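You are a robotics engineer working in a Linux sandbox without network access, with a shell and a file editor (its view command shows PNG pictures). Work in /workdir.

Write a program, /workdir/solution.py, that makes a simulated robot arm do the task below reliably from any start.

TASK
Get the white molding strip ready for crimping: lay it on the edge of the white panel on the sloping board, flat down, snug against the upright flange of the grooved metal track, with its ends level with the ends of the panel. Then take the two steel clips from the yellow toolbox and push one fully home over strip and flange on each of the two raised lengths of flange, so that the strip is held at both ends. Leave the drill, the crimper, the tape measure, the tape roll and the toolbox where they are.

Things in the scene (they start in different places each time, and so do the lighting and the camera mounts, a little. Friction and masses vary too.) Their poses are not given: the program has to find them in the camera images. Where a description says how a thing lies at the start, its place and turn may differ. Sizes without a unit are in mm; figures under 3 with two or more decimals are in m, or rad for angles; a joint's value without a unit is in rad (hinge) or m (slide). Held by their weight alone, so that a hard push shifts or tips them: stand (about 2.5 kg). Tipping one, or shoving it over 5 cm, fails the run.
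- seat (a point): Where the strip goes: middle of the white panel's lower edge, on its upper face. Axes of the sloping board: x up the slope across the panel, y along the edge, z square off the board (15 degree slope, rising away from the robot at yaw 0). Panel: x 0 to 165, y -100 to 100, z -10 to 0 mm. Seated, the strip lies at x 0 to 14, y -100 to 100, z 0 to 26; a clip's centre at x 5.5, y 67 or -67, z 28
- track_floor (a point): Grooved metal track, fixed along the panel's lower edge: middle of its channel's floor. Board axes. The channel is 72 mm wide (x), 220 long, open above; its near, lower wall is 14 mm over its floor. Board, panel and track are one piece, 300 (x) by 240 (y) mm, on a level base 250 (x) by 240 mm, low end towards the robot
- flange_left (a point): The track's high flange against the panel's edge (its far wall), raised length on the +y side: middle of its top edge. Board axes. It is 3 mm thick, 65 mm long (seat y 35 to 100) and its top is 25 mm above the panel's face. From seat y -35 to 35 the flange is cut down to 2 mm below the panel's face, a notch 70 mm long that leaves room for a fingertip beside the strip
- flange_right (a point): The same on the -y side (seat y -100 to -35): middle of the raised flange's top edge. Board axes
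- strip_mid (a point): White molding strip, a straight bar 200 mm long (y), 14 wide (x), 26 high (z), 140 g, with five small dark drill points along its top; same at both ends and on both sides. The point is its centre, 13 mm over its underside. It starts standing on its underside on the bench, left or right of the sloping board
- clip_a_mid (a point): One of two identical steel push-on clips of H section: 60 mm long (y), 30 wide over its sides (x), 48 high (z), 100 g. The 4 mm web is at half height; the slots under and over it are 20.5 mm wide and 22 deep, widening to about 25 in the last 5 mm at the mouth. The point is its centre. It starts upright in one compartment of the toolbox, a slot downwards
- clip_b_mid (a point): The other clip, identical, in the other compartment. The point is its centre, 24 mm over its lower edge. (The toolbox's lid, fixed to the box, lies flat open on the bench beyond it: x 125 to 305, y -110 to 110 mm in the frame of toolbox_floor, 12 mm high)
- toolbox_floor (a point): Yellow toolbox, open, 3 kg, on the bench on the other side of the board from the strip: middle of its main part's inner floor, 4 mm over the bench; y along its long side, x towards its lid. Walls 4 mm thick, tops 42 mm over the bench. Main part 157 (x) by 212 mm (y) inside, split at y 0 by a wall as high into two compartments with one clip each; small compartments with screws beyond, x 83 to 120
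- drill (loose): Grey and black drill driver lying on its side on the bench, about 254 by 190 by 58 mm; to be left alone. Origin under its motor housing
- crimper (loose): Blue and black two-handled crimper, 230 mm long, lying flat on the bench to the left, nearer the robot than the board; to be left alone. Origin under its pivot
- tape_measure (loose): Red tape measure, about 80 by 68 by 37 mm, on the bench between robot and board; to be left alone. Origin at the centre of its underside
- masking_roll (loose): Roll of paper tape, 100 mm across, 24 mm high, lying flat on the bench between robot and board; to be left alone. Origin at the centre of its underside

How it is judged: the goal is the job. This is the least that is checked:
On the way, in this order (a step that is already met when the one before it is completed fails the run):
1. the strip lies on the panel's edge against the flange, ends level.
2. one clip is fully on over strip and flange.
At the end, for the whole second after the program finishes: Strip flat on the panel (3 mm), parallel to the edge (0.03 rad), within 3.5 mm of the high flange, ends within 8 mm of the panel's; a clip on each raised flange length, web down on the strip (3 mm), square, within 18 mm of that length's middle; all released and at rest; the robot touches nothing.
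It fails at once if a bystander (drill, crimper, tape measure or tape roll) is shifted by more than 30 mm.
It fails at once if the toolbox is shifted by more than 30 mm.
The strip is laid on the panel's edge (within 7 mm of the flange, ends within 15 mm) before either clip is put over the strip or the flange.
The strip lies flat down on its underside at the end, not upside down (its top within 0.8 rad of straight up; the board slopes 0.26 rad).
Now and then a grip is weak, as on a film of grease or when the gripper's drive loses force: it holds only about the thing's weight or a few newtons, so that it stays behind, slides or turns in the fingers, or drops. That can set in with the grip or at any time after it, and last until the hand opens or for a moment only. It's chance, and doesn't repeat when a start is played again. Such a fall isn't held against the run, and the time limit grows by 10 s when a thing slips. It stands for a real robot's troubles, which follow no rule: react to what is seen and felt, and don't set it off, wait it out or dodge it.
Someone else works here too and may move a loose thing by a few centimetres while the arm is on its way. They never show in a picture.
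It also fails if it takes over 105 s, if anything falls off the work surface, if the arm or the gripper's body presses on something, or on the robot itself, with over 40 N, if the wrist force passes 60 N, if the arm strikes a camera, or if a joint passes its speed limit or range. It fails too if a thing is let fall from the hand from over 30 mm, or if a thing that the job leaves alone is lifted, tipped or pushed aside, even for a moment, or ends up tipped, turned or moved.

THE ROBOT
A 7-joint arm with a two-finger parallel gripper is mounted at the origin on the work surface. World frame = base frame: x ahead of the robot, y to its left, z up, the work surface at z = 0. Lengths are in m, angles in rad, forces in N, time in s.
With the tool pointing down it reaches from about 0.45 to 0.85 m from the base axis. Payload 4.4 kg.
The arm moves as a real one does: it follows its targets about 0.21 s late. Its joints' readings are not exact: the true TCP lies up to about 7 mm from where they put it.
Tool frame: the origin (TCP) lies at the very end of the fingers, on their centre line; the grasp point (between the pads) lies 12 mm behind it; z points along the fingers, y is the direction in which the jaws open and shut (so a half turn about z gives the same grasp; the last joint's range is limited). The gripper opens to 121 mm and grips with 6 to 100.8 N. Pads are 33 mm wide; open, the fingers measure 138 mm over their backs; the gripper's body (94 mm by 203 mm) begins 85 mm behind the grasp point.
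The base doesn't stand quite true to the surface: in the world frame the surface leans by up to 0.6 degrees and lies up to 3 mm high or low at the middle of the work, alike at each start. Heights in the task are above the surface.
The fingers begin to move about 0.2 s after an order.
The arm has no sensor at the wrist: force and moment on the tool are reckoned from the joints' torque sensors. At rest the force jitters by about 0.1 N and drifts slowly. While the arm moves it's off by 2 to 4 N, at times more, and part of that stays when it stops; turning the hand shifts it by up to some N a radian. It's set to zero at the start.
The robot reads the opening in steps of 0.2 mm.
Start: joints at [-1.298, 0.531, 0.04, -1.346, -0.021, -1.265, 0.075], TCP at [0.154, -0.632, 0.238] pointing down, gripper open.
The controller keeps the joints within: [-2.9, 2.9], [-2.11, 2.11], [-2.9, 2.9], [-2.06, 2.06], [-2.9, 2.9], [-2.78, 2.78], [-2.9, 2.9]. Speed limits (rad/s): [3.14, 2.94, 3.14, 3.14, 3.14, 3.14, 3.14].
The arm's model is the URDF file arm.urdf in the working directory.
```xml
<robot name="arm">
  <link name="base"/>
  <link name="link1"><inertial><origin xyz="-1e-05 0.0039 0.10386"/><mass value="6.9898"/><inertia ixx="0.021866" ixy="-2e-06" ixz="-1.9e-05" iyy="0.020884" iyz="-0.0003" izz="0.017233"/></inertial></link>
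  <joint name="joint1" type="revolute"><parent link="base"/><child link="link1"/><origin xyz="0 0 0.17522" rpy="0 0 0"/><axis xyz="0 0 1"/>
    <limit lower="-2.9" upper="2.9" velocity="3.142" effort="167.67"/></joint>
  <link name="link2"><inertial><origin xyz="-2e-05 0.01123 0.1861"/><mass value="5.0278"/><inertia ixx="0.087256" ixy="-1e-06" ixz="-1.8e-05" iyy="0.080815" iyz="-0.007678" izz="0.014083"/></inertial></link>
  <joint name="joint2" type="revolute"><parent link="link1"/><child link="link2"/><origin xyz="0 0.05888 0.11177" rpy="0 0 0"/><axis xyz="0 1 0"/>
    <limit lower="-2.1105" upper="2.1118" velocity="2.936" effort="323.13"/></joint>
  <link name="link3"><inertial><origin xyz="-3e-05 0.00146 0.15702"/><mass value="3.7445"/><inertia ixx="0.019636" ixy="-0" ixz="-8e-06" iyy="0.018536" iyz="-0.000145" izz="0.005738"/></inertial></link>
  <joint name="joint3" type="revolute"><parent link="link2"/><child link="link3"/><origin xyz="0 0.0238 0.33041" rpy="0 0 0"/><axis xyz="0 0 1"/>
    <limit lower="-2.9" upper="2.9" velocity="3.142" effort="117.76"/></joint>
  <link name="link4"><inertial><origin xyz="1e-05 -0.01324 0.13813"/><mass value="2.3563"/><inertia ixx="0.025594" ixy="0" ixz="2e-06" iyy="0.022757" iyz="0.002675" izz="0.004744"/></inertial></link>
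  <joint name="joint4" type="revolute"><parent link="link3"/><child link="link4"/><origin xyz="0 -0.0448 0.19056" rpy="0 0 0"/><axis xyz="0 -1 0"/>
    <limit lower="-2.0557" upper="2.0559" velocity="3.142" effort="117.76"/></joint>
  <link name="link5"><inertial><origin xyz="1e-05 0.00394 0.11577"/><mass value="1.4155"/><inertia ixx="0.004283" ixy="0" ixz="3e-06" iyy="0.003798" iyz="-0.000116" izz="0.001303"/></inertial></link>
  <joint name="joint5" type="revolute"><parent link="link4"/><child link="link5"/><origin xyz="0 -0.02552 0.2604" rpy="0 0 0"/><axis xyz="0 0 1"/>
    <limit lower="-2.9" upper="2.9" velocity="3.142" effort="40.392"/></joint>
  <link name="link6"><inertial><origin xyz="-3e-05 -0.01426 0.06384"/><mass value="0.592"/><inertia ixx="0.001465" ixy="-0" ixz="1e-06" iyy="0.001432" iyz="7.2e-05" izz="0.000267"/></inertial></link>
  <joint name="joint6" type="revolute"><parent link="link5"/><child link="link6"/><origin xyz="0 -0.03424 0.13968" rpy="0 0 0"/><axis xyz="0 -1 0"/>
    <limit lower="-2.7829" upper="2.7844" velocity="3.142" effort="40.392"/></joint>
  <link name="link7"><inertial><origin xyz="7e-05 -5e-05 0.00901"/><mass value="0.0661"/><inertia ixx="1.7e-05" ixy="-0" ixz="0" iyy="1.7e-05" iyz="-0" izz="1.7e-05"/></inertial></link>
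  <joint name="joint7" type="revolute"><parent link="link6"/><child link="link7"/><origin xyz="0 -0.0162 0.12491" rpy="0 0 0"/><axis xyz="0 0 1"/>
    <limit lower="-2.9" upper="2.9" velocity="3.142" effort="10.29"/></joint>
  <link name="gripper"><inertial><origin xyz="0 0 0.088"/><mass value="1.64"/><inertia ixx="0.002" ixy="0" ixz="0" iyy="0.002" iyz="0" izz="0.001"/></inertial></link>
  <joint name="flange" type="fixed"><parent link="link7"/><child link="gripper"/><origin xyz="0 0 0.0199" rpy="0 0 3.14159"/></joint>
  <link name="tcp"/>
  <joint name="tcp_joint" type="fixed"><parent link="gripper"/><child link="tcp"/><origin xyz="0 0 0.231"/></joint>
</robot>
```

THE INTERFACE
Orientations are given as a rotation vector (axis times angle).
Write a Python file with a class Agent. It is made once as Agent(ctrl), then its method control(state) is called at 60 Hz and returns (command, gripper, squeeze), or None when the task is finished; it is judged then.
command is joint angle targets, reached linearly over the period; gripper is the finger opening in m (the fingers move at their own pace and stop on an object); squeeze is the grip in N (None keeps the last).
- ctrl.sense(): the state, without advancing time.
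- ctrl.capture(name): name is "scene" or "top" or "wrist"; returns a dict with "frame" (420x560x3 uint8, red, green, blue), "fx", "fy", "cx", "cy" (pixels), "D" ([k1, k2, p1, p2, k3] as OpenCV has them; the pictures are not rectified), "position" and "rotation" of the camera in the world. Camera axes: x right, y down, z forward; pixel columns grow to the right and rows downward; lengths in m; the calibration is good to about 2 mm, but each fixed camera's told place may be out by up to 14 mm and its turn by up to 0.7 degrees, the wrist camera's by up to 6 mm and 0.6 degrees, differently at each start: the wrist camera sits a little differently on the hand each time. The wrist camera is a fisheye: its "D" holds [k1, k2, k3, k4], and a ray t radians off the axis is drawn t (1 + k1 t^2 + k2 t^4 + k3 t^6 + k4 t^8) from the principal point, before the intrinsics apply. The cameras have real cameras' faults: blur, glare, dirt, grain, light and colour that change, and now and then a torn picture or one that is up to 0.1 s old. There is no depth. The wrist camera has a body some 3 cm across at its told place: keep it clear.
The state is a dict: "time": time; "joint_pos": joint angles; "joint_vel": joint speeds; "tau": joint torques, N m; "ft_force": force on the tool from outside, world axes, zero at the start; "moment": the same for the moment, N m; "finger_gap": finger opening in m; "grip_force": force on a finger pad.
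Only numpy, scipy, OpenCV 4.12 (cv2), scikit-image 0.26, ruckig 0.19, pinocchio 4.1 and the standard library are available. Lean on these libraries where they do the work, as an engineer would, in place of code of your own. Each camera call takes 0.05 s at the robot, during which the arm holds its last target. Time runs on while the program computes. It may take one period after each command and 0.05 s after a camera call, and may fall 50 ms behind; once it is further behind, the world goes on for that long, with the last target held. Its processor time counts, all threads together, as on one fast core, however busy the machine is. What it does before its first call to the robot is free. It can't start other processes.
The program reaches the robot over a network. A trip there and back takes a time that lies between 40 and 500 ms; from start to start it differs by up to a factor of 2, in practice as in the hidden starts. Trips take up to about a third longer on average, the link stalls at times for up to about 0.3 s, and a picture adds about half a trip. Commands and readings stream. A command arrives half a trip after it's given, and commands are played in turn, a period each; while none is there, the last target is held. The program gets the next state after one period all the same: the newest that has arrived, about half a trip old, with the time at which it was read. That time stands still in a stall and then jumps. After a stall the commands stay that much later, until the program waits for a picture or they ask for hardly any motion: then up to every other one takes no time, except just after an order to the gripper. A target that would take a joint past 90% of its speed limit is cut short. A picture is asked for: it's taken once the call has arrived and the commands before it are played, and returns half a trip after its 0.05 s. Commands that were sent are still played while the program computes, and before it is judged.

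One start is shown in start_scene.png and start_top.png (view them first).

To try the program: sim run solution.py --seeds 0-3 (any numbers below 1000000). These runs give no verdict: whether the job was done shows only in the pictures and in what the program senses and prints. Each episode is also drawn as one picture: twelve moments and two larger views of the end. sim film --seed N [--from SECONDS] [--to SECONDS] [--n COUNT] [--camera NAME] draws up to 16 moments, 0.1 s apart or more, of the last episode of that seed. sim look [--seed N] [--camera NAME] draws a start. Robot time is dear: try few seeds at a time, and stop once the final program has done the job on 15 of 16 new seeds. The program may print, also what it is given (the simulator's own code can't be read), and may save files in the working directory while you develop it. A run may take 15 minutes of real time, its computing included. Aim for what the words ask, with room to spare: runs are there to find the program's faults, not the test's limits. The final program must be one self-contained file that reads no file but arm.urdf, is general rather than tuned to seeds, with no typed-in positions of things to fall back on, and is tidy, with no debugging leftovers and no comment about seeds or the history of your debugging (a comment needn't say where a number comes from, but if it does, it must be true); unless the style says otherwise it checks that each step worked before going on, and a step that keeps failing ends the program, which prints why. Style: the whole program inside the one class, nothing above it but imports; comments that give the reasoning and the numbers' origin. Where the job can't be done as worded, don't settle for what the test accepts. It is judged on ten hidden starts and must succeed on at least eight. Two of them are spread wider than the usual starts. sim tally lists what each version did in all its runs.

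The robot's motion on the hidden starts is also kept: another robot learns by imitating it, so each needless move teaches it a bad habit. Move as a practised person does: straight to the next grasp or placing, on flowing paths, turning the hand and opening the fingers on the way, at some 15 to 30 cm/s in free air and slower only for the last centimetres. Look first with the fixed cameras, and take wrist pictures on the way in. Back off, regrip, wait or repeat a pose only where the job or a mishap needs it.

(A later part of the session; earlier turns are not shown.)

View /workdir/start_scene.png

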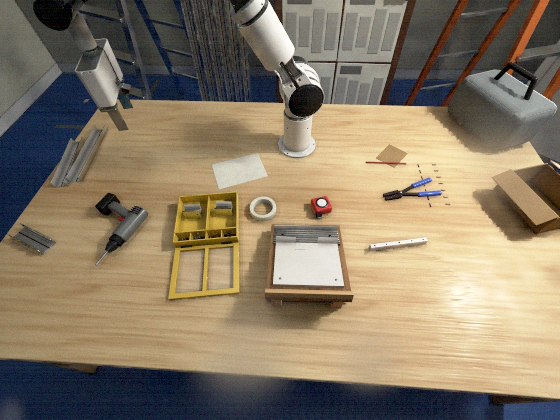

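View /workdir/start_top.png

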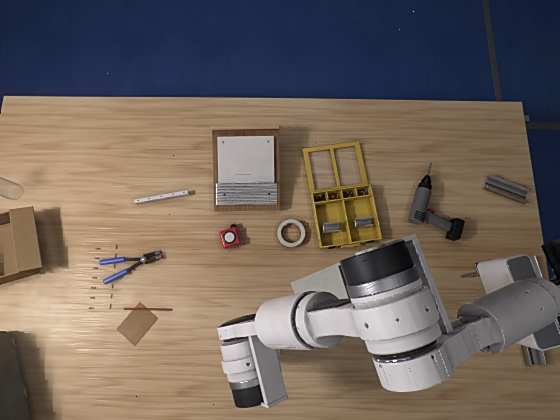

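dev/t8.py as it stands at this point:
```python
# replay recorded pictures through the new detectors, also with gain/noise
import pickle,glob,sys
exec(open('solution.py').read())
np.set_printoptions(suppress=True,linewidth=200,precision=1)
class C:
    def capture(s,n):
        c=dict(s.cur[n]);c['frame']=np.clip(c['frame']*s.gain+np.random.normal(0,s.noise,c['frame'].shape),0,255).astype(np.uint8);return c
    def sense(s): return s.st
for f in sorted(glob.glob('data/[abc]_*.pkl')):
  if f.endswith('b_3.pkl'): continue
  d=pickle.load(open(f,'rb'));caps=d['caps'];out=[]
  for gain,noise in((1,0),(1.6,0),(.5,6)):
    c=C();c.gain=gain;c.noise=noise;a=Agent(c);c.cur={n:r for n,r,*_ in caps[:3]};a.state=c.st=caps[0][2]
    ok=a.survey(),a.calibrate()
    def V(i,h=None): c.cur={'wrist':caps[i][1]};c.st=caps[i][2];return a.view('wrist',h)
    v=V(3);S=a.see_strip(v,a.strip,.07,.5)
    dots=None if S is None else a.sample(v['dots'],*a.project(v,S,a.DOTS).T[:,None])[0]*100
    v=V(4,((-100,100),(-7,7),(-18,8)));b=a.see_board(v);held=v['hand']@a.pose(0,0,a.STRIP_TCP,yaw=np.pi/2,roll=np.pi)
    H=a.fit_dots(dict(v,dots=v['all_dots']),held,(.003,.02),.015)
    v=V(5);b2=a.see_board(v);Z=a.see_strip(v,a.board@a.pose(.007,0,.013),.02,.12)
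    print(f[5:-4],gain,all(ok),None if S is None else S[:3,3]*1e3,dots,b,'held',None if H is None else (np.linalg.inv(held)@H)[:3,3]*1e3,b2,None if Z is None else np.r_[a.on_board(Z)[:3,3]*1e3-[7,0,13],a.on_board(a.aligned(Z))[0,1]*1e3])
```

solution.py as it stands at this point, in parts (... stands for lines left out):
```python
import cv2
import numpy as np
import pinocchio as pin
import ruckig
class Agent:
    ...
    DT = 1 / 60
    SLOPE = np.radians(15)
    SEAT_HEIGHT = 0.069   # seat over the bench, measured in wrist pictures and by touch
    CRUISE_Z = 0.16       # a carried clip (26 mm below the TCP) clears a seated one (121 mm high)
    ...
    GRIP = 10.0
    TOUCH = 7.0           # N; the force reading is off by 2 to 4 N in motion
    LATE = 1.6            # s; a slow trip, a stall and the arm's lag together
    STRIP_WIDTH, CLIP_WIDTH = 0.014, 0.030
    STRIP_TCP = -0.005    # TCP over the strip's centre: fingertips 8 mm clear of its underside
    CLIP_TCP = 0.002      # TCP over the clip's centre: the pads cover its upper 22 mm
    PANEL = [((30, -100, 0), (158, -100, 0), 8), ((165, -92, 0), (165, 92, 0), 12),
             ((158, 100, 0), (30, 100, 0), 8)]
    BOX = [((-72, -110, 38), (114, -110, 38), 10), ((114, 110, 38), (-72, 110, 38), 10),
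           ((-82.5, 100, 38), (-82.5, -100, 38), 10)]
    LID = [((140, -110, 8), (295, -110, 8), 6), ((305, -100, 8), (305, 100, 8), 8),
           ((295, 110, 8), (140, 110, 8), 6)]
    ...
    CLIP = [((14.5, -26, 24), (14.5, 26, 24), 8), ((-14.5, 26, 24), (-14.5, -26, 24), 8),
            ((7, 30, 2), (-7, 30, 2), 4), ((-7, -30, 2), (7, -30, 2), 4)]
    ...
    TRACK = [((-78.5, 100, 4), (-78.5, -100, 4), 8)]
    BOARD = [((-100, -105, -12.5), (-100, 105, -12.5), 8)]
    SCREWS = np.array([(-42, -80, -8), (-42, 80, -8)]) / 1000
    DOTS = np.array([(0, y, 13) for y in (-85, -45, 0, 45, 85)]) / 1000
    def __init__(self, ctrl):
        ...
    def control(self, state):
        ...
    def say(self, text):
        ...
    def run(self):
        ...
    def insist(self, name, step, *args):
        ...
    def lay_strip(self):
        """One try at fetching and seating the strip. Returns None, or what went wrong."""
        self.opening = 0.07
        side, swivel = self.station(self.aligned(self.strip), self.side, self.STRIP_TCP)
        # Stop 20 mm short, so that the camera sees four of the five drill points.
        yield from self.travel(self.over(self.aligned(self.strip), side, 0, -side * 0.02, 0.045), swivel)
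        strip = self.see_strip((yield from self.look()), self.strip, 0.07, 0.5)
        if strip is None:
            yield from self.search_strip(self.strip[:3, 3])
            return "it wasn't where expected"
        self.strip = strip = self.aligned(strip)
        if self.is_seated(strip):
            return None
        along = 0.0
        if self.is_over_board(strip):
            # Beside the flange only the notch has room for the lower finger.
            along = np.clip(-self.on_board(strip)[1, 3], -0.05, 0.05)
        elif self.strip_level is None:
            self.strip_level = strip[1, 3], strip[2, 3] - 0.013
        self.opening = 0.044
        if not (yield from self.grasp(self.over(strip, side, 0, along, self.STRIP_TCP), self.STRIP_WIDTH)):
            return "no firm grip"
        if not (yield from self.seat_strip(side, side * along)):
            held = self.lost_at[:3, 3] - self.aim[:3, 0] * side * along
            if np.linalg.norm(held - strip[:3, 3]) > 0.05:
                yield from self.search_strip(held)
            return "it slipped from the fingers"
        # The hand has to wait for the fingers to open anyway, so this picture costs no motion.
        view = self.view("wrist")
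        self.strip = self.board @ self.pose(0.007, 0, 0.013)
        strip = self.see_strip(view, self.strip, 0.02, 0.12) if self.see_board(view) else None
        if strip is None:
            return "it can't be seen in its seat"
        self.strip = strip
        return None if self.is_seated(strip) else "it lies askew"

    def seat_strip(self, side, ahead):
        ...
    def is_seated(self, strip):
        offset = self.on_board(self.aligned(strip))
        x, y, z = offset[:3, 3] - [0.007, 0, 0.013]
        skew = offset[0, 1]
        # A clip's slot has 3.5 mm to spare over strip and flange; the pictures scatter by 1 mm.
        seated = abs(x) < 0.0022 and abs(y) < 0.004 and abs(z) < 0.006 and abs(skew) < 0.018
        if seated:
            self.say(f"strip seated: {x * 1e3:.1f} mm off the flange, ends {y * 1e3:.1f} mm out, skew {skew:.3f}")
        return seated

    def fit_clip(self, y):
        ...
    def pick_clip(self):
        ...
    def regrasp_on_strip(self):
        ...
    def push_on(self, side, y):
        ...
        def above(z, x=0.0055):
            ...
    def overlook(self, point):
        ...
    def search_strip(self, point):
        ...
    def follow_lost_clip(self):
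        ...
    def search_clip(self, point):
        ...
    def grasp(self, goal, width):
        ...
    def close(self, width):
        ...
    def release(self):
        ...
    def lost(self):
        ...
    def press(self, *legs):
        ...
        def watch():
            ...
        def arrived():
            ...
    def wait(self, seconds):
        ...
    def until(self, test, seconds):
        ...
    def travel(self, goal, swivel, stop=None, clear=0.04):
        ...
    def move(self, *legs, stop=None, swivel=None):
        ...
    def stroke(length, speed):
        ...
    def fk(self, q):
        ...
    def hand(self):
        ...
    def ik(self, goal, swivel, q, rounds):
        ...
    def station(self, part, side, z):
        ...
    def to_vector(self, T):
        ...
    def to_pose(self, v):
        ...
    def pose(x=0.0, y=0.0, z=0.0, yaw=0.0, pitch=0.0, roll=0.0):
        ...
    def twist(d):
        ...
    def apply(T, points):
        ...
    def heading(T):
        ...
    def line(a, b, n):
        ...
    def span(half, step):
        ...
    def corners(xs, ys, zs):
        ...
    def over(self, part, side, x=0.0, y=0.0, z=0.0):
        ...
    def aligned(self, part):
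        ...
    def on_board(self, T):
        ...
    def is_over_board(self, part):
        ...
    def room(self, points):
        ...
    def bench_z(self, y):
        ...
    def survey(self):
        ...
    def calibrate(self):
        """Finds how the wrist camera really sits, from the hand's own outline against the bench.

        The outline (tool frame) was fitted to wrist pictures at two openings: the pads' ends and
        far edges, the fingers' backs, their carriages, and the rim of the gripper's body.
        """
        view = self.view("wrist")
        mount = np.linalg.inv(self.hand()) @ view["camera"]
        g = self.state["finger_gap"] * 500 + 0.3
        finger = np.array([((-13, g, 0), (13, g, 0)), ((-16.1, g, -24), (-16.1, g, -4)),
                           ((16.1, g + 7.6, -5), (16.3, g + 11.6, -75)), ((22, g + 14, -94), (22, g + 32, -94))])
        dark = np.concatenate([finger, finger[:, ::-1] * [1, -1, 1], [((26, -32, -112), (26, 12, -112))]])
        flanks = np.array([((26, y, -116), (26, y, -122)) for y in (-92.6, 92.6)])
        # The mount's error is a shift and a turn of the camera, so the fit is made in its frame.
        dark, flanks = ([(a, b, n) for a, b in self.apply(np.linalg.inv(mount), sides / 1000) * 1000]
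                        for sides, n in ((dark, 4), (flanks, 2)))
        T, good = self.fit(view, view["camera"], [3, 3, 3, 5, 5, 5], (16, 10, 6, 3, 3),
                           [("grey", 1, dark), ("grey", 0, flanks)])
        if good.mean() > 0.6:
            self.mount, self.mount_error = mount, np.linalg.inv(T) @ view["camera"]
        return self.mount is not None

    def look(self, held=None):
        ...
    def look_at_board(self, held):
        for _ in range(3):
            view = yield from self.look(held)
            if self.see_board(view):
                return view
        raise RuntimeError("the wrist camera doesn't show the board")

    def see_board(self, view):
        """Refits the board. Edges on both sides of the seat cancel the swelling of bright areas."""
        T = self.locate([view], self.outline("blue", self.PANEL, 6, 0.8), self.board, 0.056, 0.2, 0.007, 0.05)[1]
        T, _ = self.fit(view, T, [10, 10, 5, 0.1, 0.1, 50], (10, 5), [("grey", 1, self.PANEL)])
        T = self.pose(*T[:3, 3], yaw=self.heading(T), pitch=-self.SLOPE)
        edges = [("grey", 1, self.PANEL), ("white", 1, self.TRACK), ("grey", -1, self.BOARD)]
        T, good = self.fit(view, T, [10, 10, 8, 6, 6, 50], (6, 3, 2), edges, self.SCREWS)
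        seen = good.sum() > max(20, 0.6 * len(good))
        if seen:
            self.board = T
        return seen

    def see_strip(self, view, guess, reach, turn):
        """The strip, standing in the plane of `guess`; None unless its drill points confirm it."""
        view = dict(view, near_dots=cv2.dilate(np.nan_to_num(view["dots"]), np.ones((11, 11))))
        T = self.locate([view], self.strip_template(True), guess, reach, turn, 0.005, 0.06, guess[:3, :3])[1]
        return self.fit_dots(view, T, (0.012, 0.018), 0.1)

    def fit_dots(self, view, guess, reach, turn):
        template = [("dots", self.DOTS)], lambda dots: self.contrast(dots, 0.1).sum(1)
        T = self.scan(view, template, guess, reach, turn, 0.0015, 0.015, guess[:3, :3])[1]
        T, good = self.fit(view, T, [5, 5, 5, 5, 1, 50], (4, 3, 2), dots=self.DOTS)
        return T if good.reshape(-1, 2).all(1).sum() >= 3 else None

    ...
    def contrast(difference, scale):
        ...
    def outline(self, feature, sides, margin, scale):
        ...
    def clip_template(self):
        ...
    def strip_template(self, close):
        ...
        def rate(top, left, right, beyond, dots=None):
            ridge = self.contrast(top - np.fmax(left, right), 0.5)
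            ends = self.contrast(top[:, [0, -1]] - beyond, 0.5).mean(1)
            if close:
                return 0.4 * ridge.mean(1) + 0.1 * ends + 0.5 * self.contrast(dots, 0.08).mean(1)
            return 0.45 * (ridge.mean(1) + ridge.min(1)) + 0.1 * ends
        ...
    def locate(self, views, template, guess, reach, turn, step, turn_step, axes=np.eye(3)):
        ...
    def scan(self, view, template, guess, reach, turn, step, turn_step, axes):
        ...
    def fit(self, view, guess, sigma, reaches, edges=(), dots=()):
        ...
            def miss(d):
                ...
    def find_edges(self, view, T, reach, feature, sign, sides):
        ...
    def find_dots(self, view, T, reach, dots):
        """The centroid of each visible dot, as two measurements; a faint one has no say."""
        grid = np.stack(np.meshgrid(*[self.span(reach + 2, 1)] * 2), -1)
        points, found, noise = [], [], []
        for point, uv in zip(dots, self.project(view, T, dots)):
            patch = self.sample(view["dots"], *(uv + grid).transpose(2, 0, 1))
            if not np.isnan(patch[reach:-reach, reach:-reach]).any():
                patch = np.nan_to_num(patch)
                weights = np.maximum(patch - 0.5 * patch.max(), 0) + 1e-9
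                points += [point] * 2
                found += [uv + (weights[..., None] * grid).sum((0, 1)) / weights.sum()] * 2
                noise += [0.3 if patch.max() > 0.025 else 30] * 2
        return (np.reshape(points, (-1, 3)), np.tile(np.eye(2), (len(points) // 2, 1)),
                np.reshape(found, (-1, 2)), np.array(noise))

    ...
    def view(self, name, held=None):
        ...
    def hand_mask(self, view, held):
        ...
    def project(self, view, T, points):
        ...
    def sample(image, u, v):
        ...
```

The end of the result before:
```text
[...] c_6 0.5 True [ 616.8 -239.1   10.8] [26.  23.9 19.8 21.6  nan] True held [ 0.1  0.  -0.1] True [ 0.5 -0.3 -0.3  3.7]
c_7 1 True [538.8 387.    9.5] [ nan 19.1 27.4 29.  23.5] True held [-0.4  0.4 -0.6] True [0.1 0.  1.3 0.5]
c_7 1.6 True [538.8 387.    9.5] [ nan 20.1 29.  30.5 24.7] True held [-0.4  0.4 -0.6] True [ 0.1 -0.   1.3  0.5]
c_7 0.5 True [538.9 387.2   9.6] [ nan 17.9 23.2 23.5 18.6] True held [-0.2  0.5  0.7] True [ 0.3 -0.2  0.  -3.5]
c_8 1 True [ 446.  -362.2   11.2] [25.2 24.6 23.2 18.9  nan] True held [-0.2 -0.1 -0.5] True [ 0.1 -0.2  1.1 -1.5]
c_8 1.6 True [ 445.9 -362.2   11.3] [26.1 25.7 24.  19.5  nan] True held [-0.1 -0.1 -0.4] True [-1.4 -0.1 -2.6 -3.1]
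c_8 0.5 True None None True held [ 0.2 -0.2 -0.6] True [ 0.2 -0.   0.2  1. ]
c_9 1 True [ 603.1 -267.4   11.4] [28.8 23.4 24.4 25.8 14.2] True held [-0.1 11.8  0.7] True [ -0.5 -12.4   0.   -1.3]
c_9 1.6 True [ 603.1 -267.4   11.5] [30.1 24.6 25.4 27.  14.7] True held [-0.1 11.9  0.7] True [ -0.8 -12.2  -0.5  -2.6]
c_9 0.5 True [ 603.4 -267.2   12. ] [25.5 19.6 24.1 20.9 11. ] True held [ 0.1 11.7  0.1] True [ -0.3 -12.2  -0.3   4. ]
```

```bash
cd /workdir; python - <<'E'
s=open('solution.py').read()
a=s.index("    def see_board(");b=s.index("    def see_strip(")
s=s[:a]+'''    def see_board(self, view, afresh=True):
        """Refits the board, afresh or, for a close view that shows little of it, from the last fit."""
        T, sigma = self.board, [2, 2, 0.7, 2, 2, 5]
        if afresh:
            T = self.locate([view], self.outline("blue", self.PANEL, 6, 0.8), T, 0.056, 0.2, 0.007, 0.05)[1]
            T, _ = self.fit(view, T, [10, 10, 5, 0.1, 0.1, 50], (10, 5), [("grey", 1, self.PANEL)])
            T, sigma = self.pose(*T[:3, 3], yaw=self.heading(T), pitch=-self.SLOPE), [10, 10, 8, 6, 6, 50]
        # Edges on both sides of the seat cancel the swelling of bright areas.
        edges = [("grey", 1, self.PANEL), ("white", 1, self.TRACK), ("grey", -1, self.BOARD)]
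        T, good = self.fit(view, T, sigma, (6, 3, 2), edges, self.SCREWS)
        seen = good.sum() > max(20, 0.5 * len(good))
        if seen:
            self.board = T
        return seen

'''+s[b:]
s=s.replace('''        view = self.view("wrist")
        self.strip = self.board @ self.pose(0.007, 0, 0.013)
        strip = self.see_strip(view, self.strip, 0.02, 0.12) if self.see_board(view) else None
''','''        view = self.view("wrist")
        self.see_board(view, afresh=False)
        self.strip = self.board @ self.pose(0.007, 0, 0.013)
        strip = self.see_strip(view, self.strip, 0.02, 0.12)
''')
s=s.replace("self.contrast(dots, 0.08)","self.contrast(dots, 0.2)").replace("self.contrast(dots, 0.1).sum(1)","self.contrast(dots, 0.2).sum(1)").replace("patch.max() > 0.025","patch.max() > 0.06")
s=s.replace("seated = abs(x) < 0.0022 and","seated = -0.003 < x < 0.0022 and")
open('solution.py','w').write(s)
E
sed -i 's/b2=a.see_board(v)/b2=a.see_board(v,False)/' dev/t8.py; python dev/t8.py | cut -c1-150
```

```bash
cd /workdir; cat > dev/t9.py <<'E'
# kinematic dry run over wide layouts: joint ranges and speeds
exec(open('solution.py').read())
np.set_printoptions(suppress=True,linewidth=200,precision=2)
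rg=np.random.default_rng(0);bad=0;flips=0
for it in range(150):
    a=Agent(None);a.q=np.array([-1.298,.531,.04,-1.346,-.021,-1.265,.075]);a.aim=a.fk(a.q);u=rg.uniform
    a.side=rg.choice([-1,1]);a.board=a.pose(u(.47,.74),u(-.13,.13),.067,u(-.3,.3),-a.SLOPE)
    S=a.aligned(a.pose(u(.40,.68),a.side*u(.24,.5),.013,u(-1,1)));C=a.aligned(a.pose(u(.38,.62),-a.side*u(.27,.5),.028,u(-.9,.9)))
    Q=[a.q];tags=[''];sides=[]
    def do(g,t):
        for _ in g: Q.append(a.q);tags.append(t)
    try:
        s,w=a.station(S,a.side,-.005);sides.append(s);do(a.travel(a.over(S,s,0,-s*.02,.045),w),'toS');do(a.move((a.over(S,s,z=-.005),.12,0)),'dS')
        s,w=a.station(a.board,s,.008);sides.append(s);do(a.travel(a.over(a.board,s,.022,0,.05),w,None,.07),'toB');do(a.move((a.over(a.board,s,.005,0,.005),.12,0)),'dB')
        for y in(a.side*.067,-a.side*.067):
            s,w=a.station(C,a.side,.002);sides.append(s);do(a.travel(a.over(C,s,0,-s*.015,.06),w),'toC');do(a.move((a.over(C,s,z=.002),.12,0)),'dC')
            s,w=a.station(a.board@a.pose(y=y),s,.03);sides.append(s);do(a.travel(a.over(a.board,s,.0095,y,.067),w),'toF');do(a.move((a.over(a.board,s,.005,y,.025),.1,0)),'dF')
        do(a.move((a.aim@a.pose(z=-.07),.2,0)),'end')
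    except RuntimeError as e: print(it,e);continue
    Q=np.array(Q);V=abs(np.diff(Q,axis=0))*60;over=abs(Q)-np.array([2.9,2.11,2.9,2.06,2.9,2.78,2.9]);flips+=len(set(sides))>1
    if over.max()>0 or V.max()>2:
        bad+=1;i,j=np.unravel_index(over.argmax(),over.shape);k,l=np.unravel_index(V.argmax(),V.shape)
        print(it,'over %.3f j%d %s'%(over.max(),j+1,tags[i]),'v %.1f j%d %s'%(V.max(),l+1,tags[k]),Q[k],a.board[:2,3],S[:2,3],C[:2,3],a.side,np.array(sides))
print(bad,flips)
E
python dev/t9.py
```

```text
a_0 1 True [468.  437.7   8.2] [ nan 21.1 25.  31.  27.7] True held [-0.3  0.1 -0.7] True [-0.6  0.  -1.7  2.6]
a_0 1.6 True None None True held [-0.2  0.1 -1. ] True [-0.7 -0.2 -2.   4.9]
a_0 0.5 True [468.  437.8   7.9] [ nan 19.9 24.7 26.9 23.5] True held [-0.4  0.3 -0.5] True [-0.8  0.2 -1.1  7.3]
b_1 1 True [436.5 398.9   8.4] [ nan 17.5 22.8 23.9 25.1] True held [-0.7  0.  -0.4] True [-0.6 -0.1 -0.7 -0.4]
b_1 1.6 True [436.5 398.9   8.4] [ nan 18.2 23.7 25.  26.3] True held [-0.7 -0.  -0.4] True [-0.5 -0.  -0.8 -0.6]
b_1 0.5 True [436.4 398.7   7.5] [ nan 15.7 21.6 19.8 21.5] True held [ 0.   0.1 -0.2] True [-0.3  0.4 -2.1 -3.1]
b_2 1 True [543.4 287.2   8.7] [ nan 17.7 26.8 33.1 26.5] True held [-0.2 -0.1 -0.5] True [-0.7  0.3 -1.6  0.9]
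b_2 1.6 True [543.4 287.1   8.5] [ nan 18.4 28.  34.8 27.7] True held [-0.2 -0.1 -0.7] True [-0.7  0.4 -1.6  0.8]
b_2 0.5 True [543.5 287.2   8.7] [ nan 14.5 20.2 33.8 22.9] True held [-0.4 -0.2 -1.1] True [-1.4  0.5 -0.   8.5]
b_4 1 True [474.1 253.1   9. ] [ nan 16.9 22.4 25.3 23.6] True held [-0.3 -0.3 -0.4] True [-1.   0.4 -2.3  3.2]
b_4 1.6 True [474.2 253.    8.9] [ nan 17.6 23.3 26.3 24.5] True held [-0.3 -0.3 -0.5] True [-1.   0.4 -2.4  3.4]
b_4 0.5 True [474.  253.2   9.2] [ nan 13.  17.7 24.1 18.9] True held [-0.6 -0.2 -0.2] True [-1.4  0.9 -1.7 10.5]
c_3 1 True [565.7 322.4   9.2] [19.7 23.1 30.6 34.8 26.2] True held [-0.4  0.4 -0.2] True [-0.2 -0.9  1.7  0.7]
c_3 1.6 True [565.7 322.4   9.2] [21.3 24.1 32.1 36.8 27.7] True held [-0.4  0.4 -0.2] True [-0.5 -0.8  0.9  1. ]
c_3 0.5 True [565.9 322.3   9.6] [14.2 21.1 26.8 32.4 22.4] True held [-0.4  0.3 -0.3] True [-1.   0.   0.8  3.6]
c_5 1 True [ 429.  -273.8   11.6] [24.5 23.4 23.8 20.2  nan] True held [-0.1 -0.2 -0.1] True [-0.3 -0.1 -1.2 -1. ]
c_5 1.6 True [ 429.  -273.8   11.6] [25.8 24.5 24.8 21.2  nan] True held [-0.1 -0.2 -0.1] True [-0.3 -0.1 -1.2 -0.9]
c_5 0.5 True [ 429.  -273.9   11.8] [24.7 19.  21.4 21.6  nan] True held [ 0.2 -0.2 -0.4] True [-0.8 -0.6 -2.3 -7.4]
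c_6 1 True [ 616.8 -239.    10.8] [26.  25.  23.5 24.8  nan] True held [ 0.1 -0.1 -0.4] True [ 0.1 -0.1  0.   4.1]
c_6 1.6 True [ 617.  -239.1   10.6] [19.6 17.4 19.4 18.4  nan] True held [-0.  -0.1 -0.5] True [ 0.1 -0.2 -2.5  4.2]
c_6 0.5 True [ 616.7 -238.9   10.1] [24.4 22.4 24.2 25.5  nan] True held [-0.3 -0.1 -0.7] True [-0.2 -0.  -1.3  5.5]
c_7 1 True [538.8 387.1   9.5] [ nan 19.2 27.4 28.9 23.5] True held [-0.4  0.4 -0.6] True [-1.   0.1 -2.2 -0.6]
c_7 1.6 True [538.8 387.1   9.5] [ nan 19.9 28.8 30.4 24.7] True held [-0.4  0.4 -0.6] True [-1.   0.1 -2.3 -0.4]
c_7 0.5 True [538.7 386.9  10.1] [ nan 11.2 17.8 23.  17.7] True held [-0.4  0.3 -0.3] True [-1.3  0.5 -1.1  3.1]
c_8 1 True [ 446.  -362.2   11.2] [25.2 24.7 23.2 18.9  nan] True held [-0.2 -0.1 -0.5] True [-1.  -0.2 -1.5 -1.6]
c_8 1.6 True [ 446.  -362.2   11.2] [26.3 25.7 24.  19.4  nan] True held [-0.1 -0.1 -0.4] True [-1.2 -0.1 -2.4 -3.1]
c_8 0.5 True [ 446.1 -362.4   11. ] [21.4 19.1 23.6 16.1  nan] True held [-0.2 -0.1 -0.1] True [-0.6  0.1 -0.8  1.8]
c_9 1 True [ 603.2 -267.4   11.4] [28.8 23.3 24.4 26.  14.2] True held [-0.1 11.8  0.7] True [ -0.5 -12.4   0.   -1.2]
c_9 1.6 True [ 603.1 -267.4   11.5] [30.1 24.6 25.4 27.  14.7] True held [-0.1 11.9  0.7] True [ -0.7 -12.2  -0.4  -2.4]
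c_9 0.5 True [ 602.9 -267.4   11.2] [22.3 19.1 20.9 22.7 12.2] True held None True [ -0.6 -12.4   0.2  -4.2]
```

```text
5 over -0.087 j4 toC v 2.4 j7 toB [ 0.98  0.57 -0.87 -1.87  0.63 -0.74 -1.82] [0.49 0.09] [0.47 0.47] [ 0.46 -0.3 ] 1 [1 1 1 1 1 1]
53 the place [ 0.46 -0.07  0.07] is out of the arm's reach
72 over -0.085 j4 toC v 2.2 j7 toB [ 0.86  0.59 -0.86 -1.83  0.68 -0.78 -1.99] [0.49 0.06] [0.65 0.37] [ 0.43 -0.37] 1 [1 1 1 1 1 1]
80 over -0.087 j4 toC v 2.0 j7 toB [ 0.81  0.45 -0.51 -1.87  0.3  -0.68 -1.5 ] [0.51 0.13] [0.48 0.45] [ 0.6  -0.45] 1 [1 1 1 1 1 1]
3 3
```

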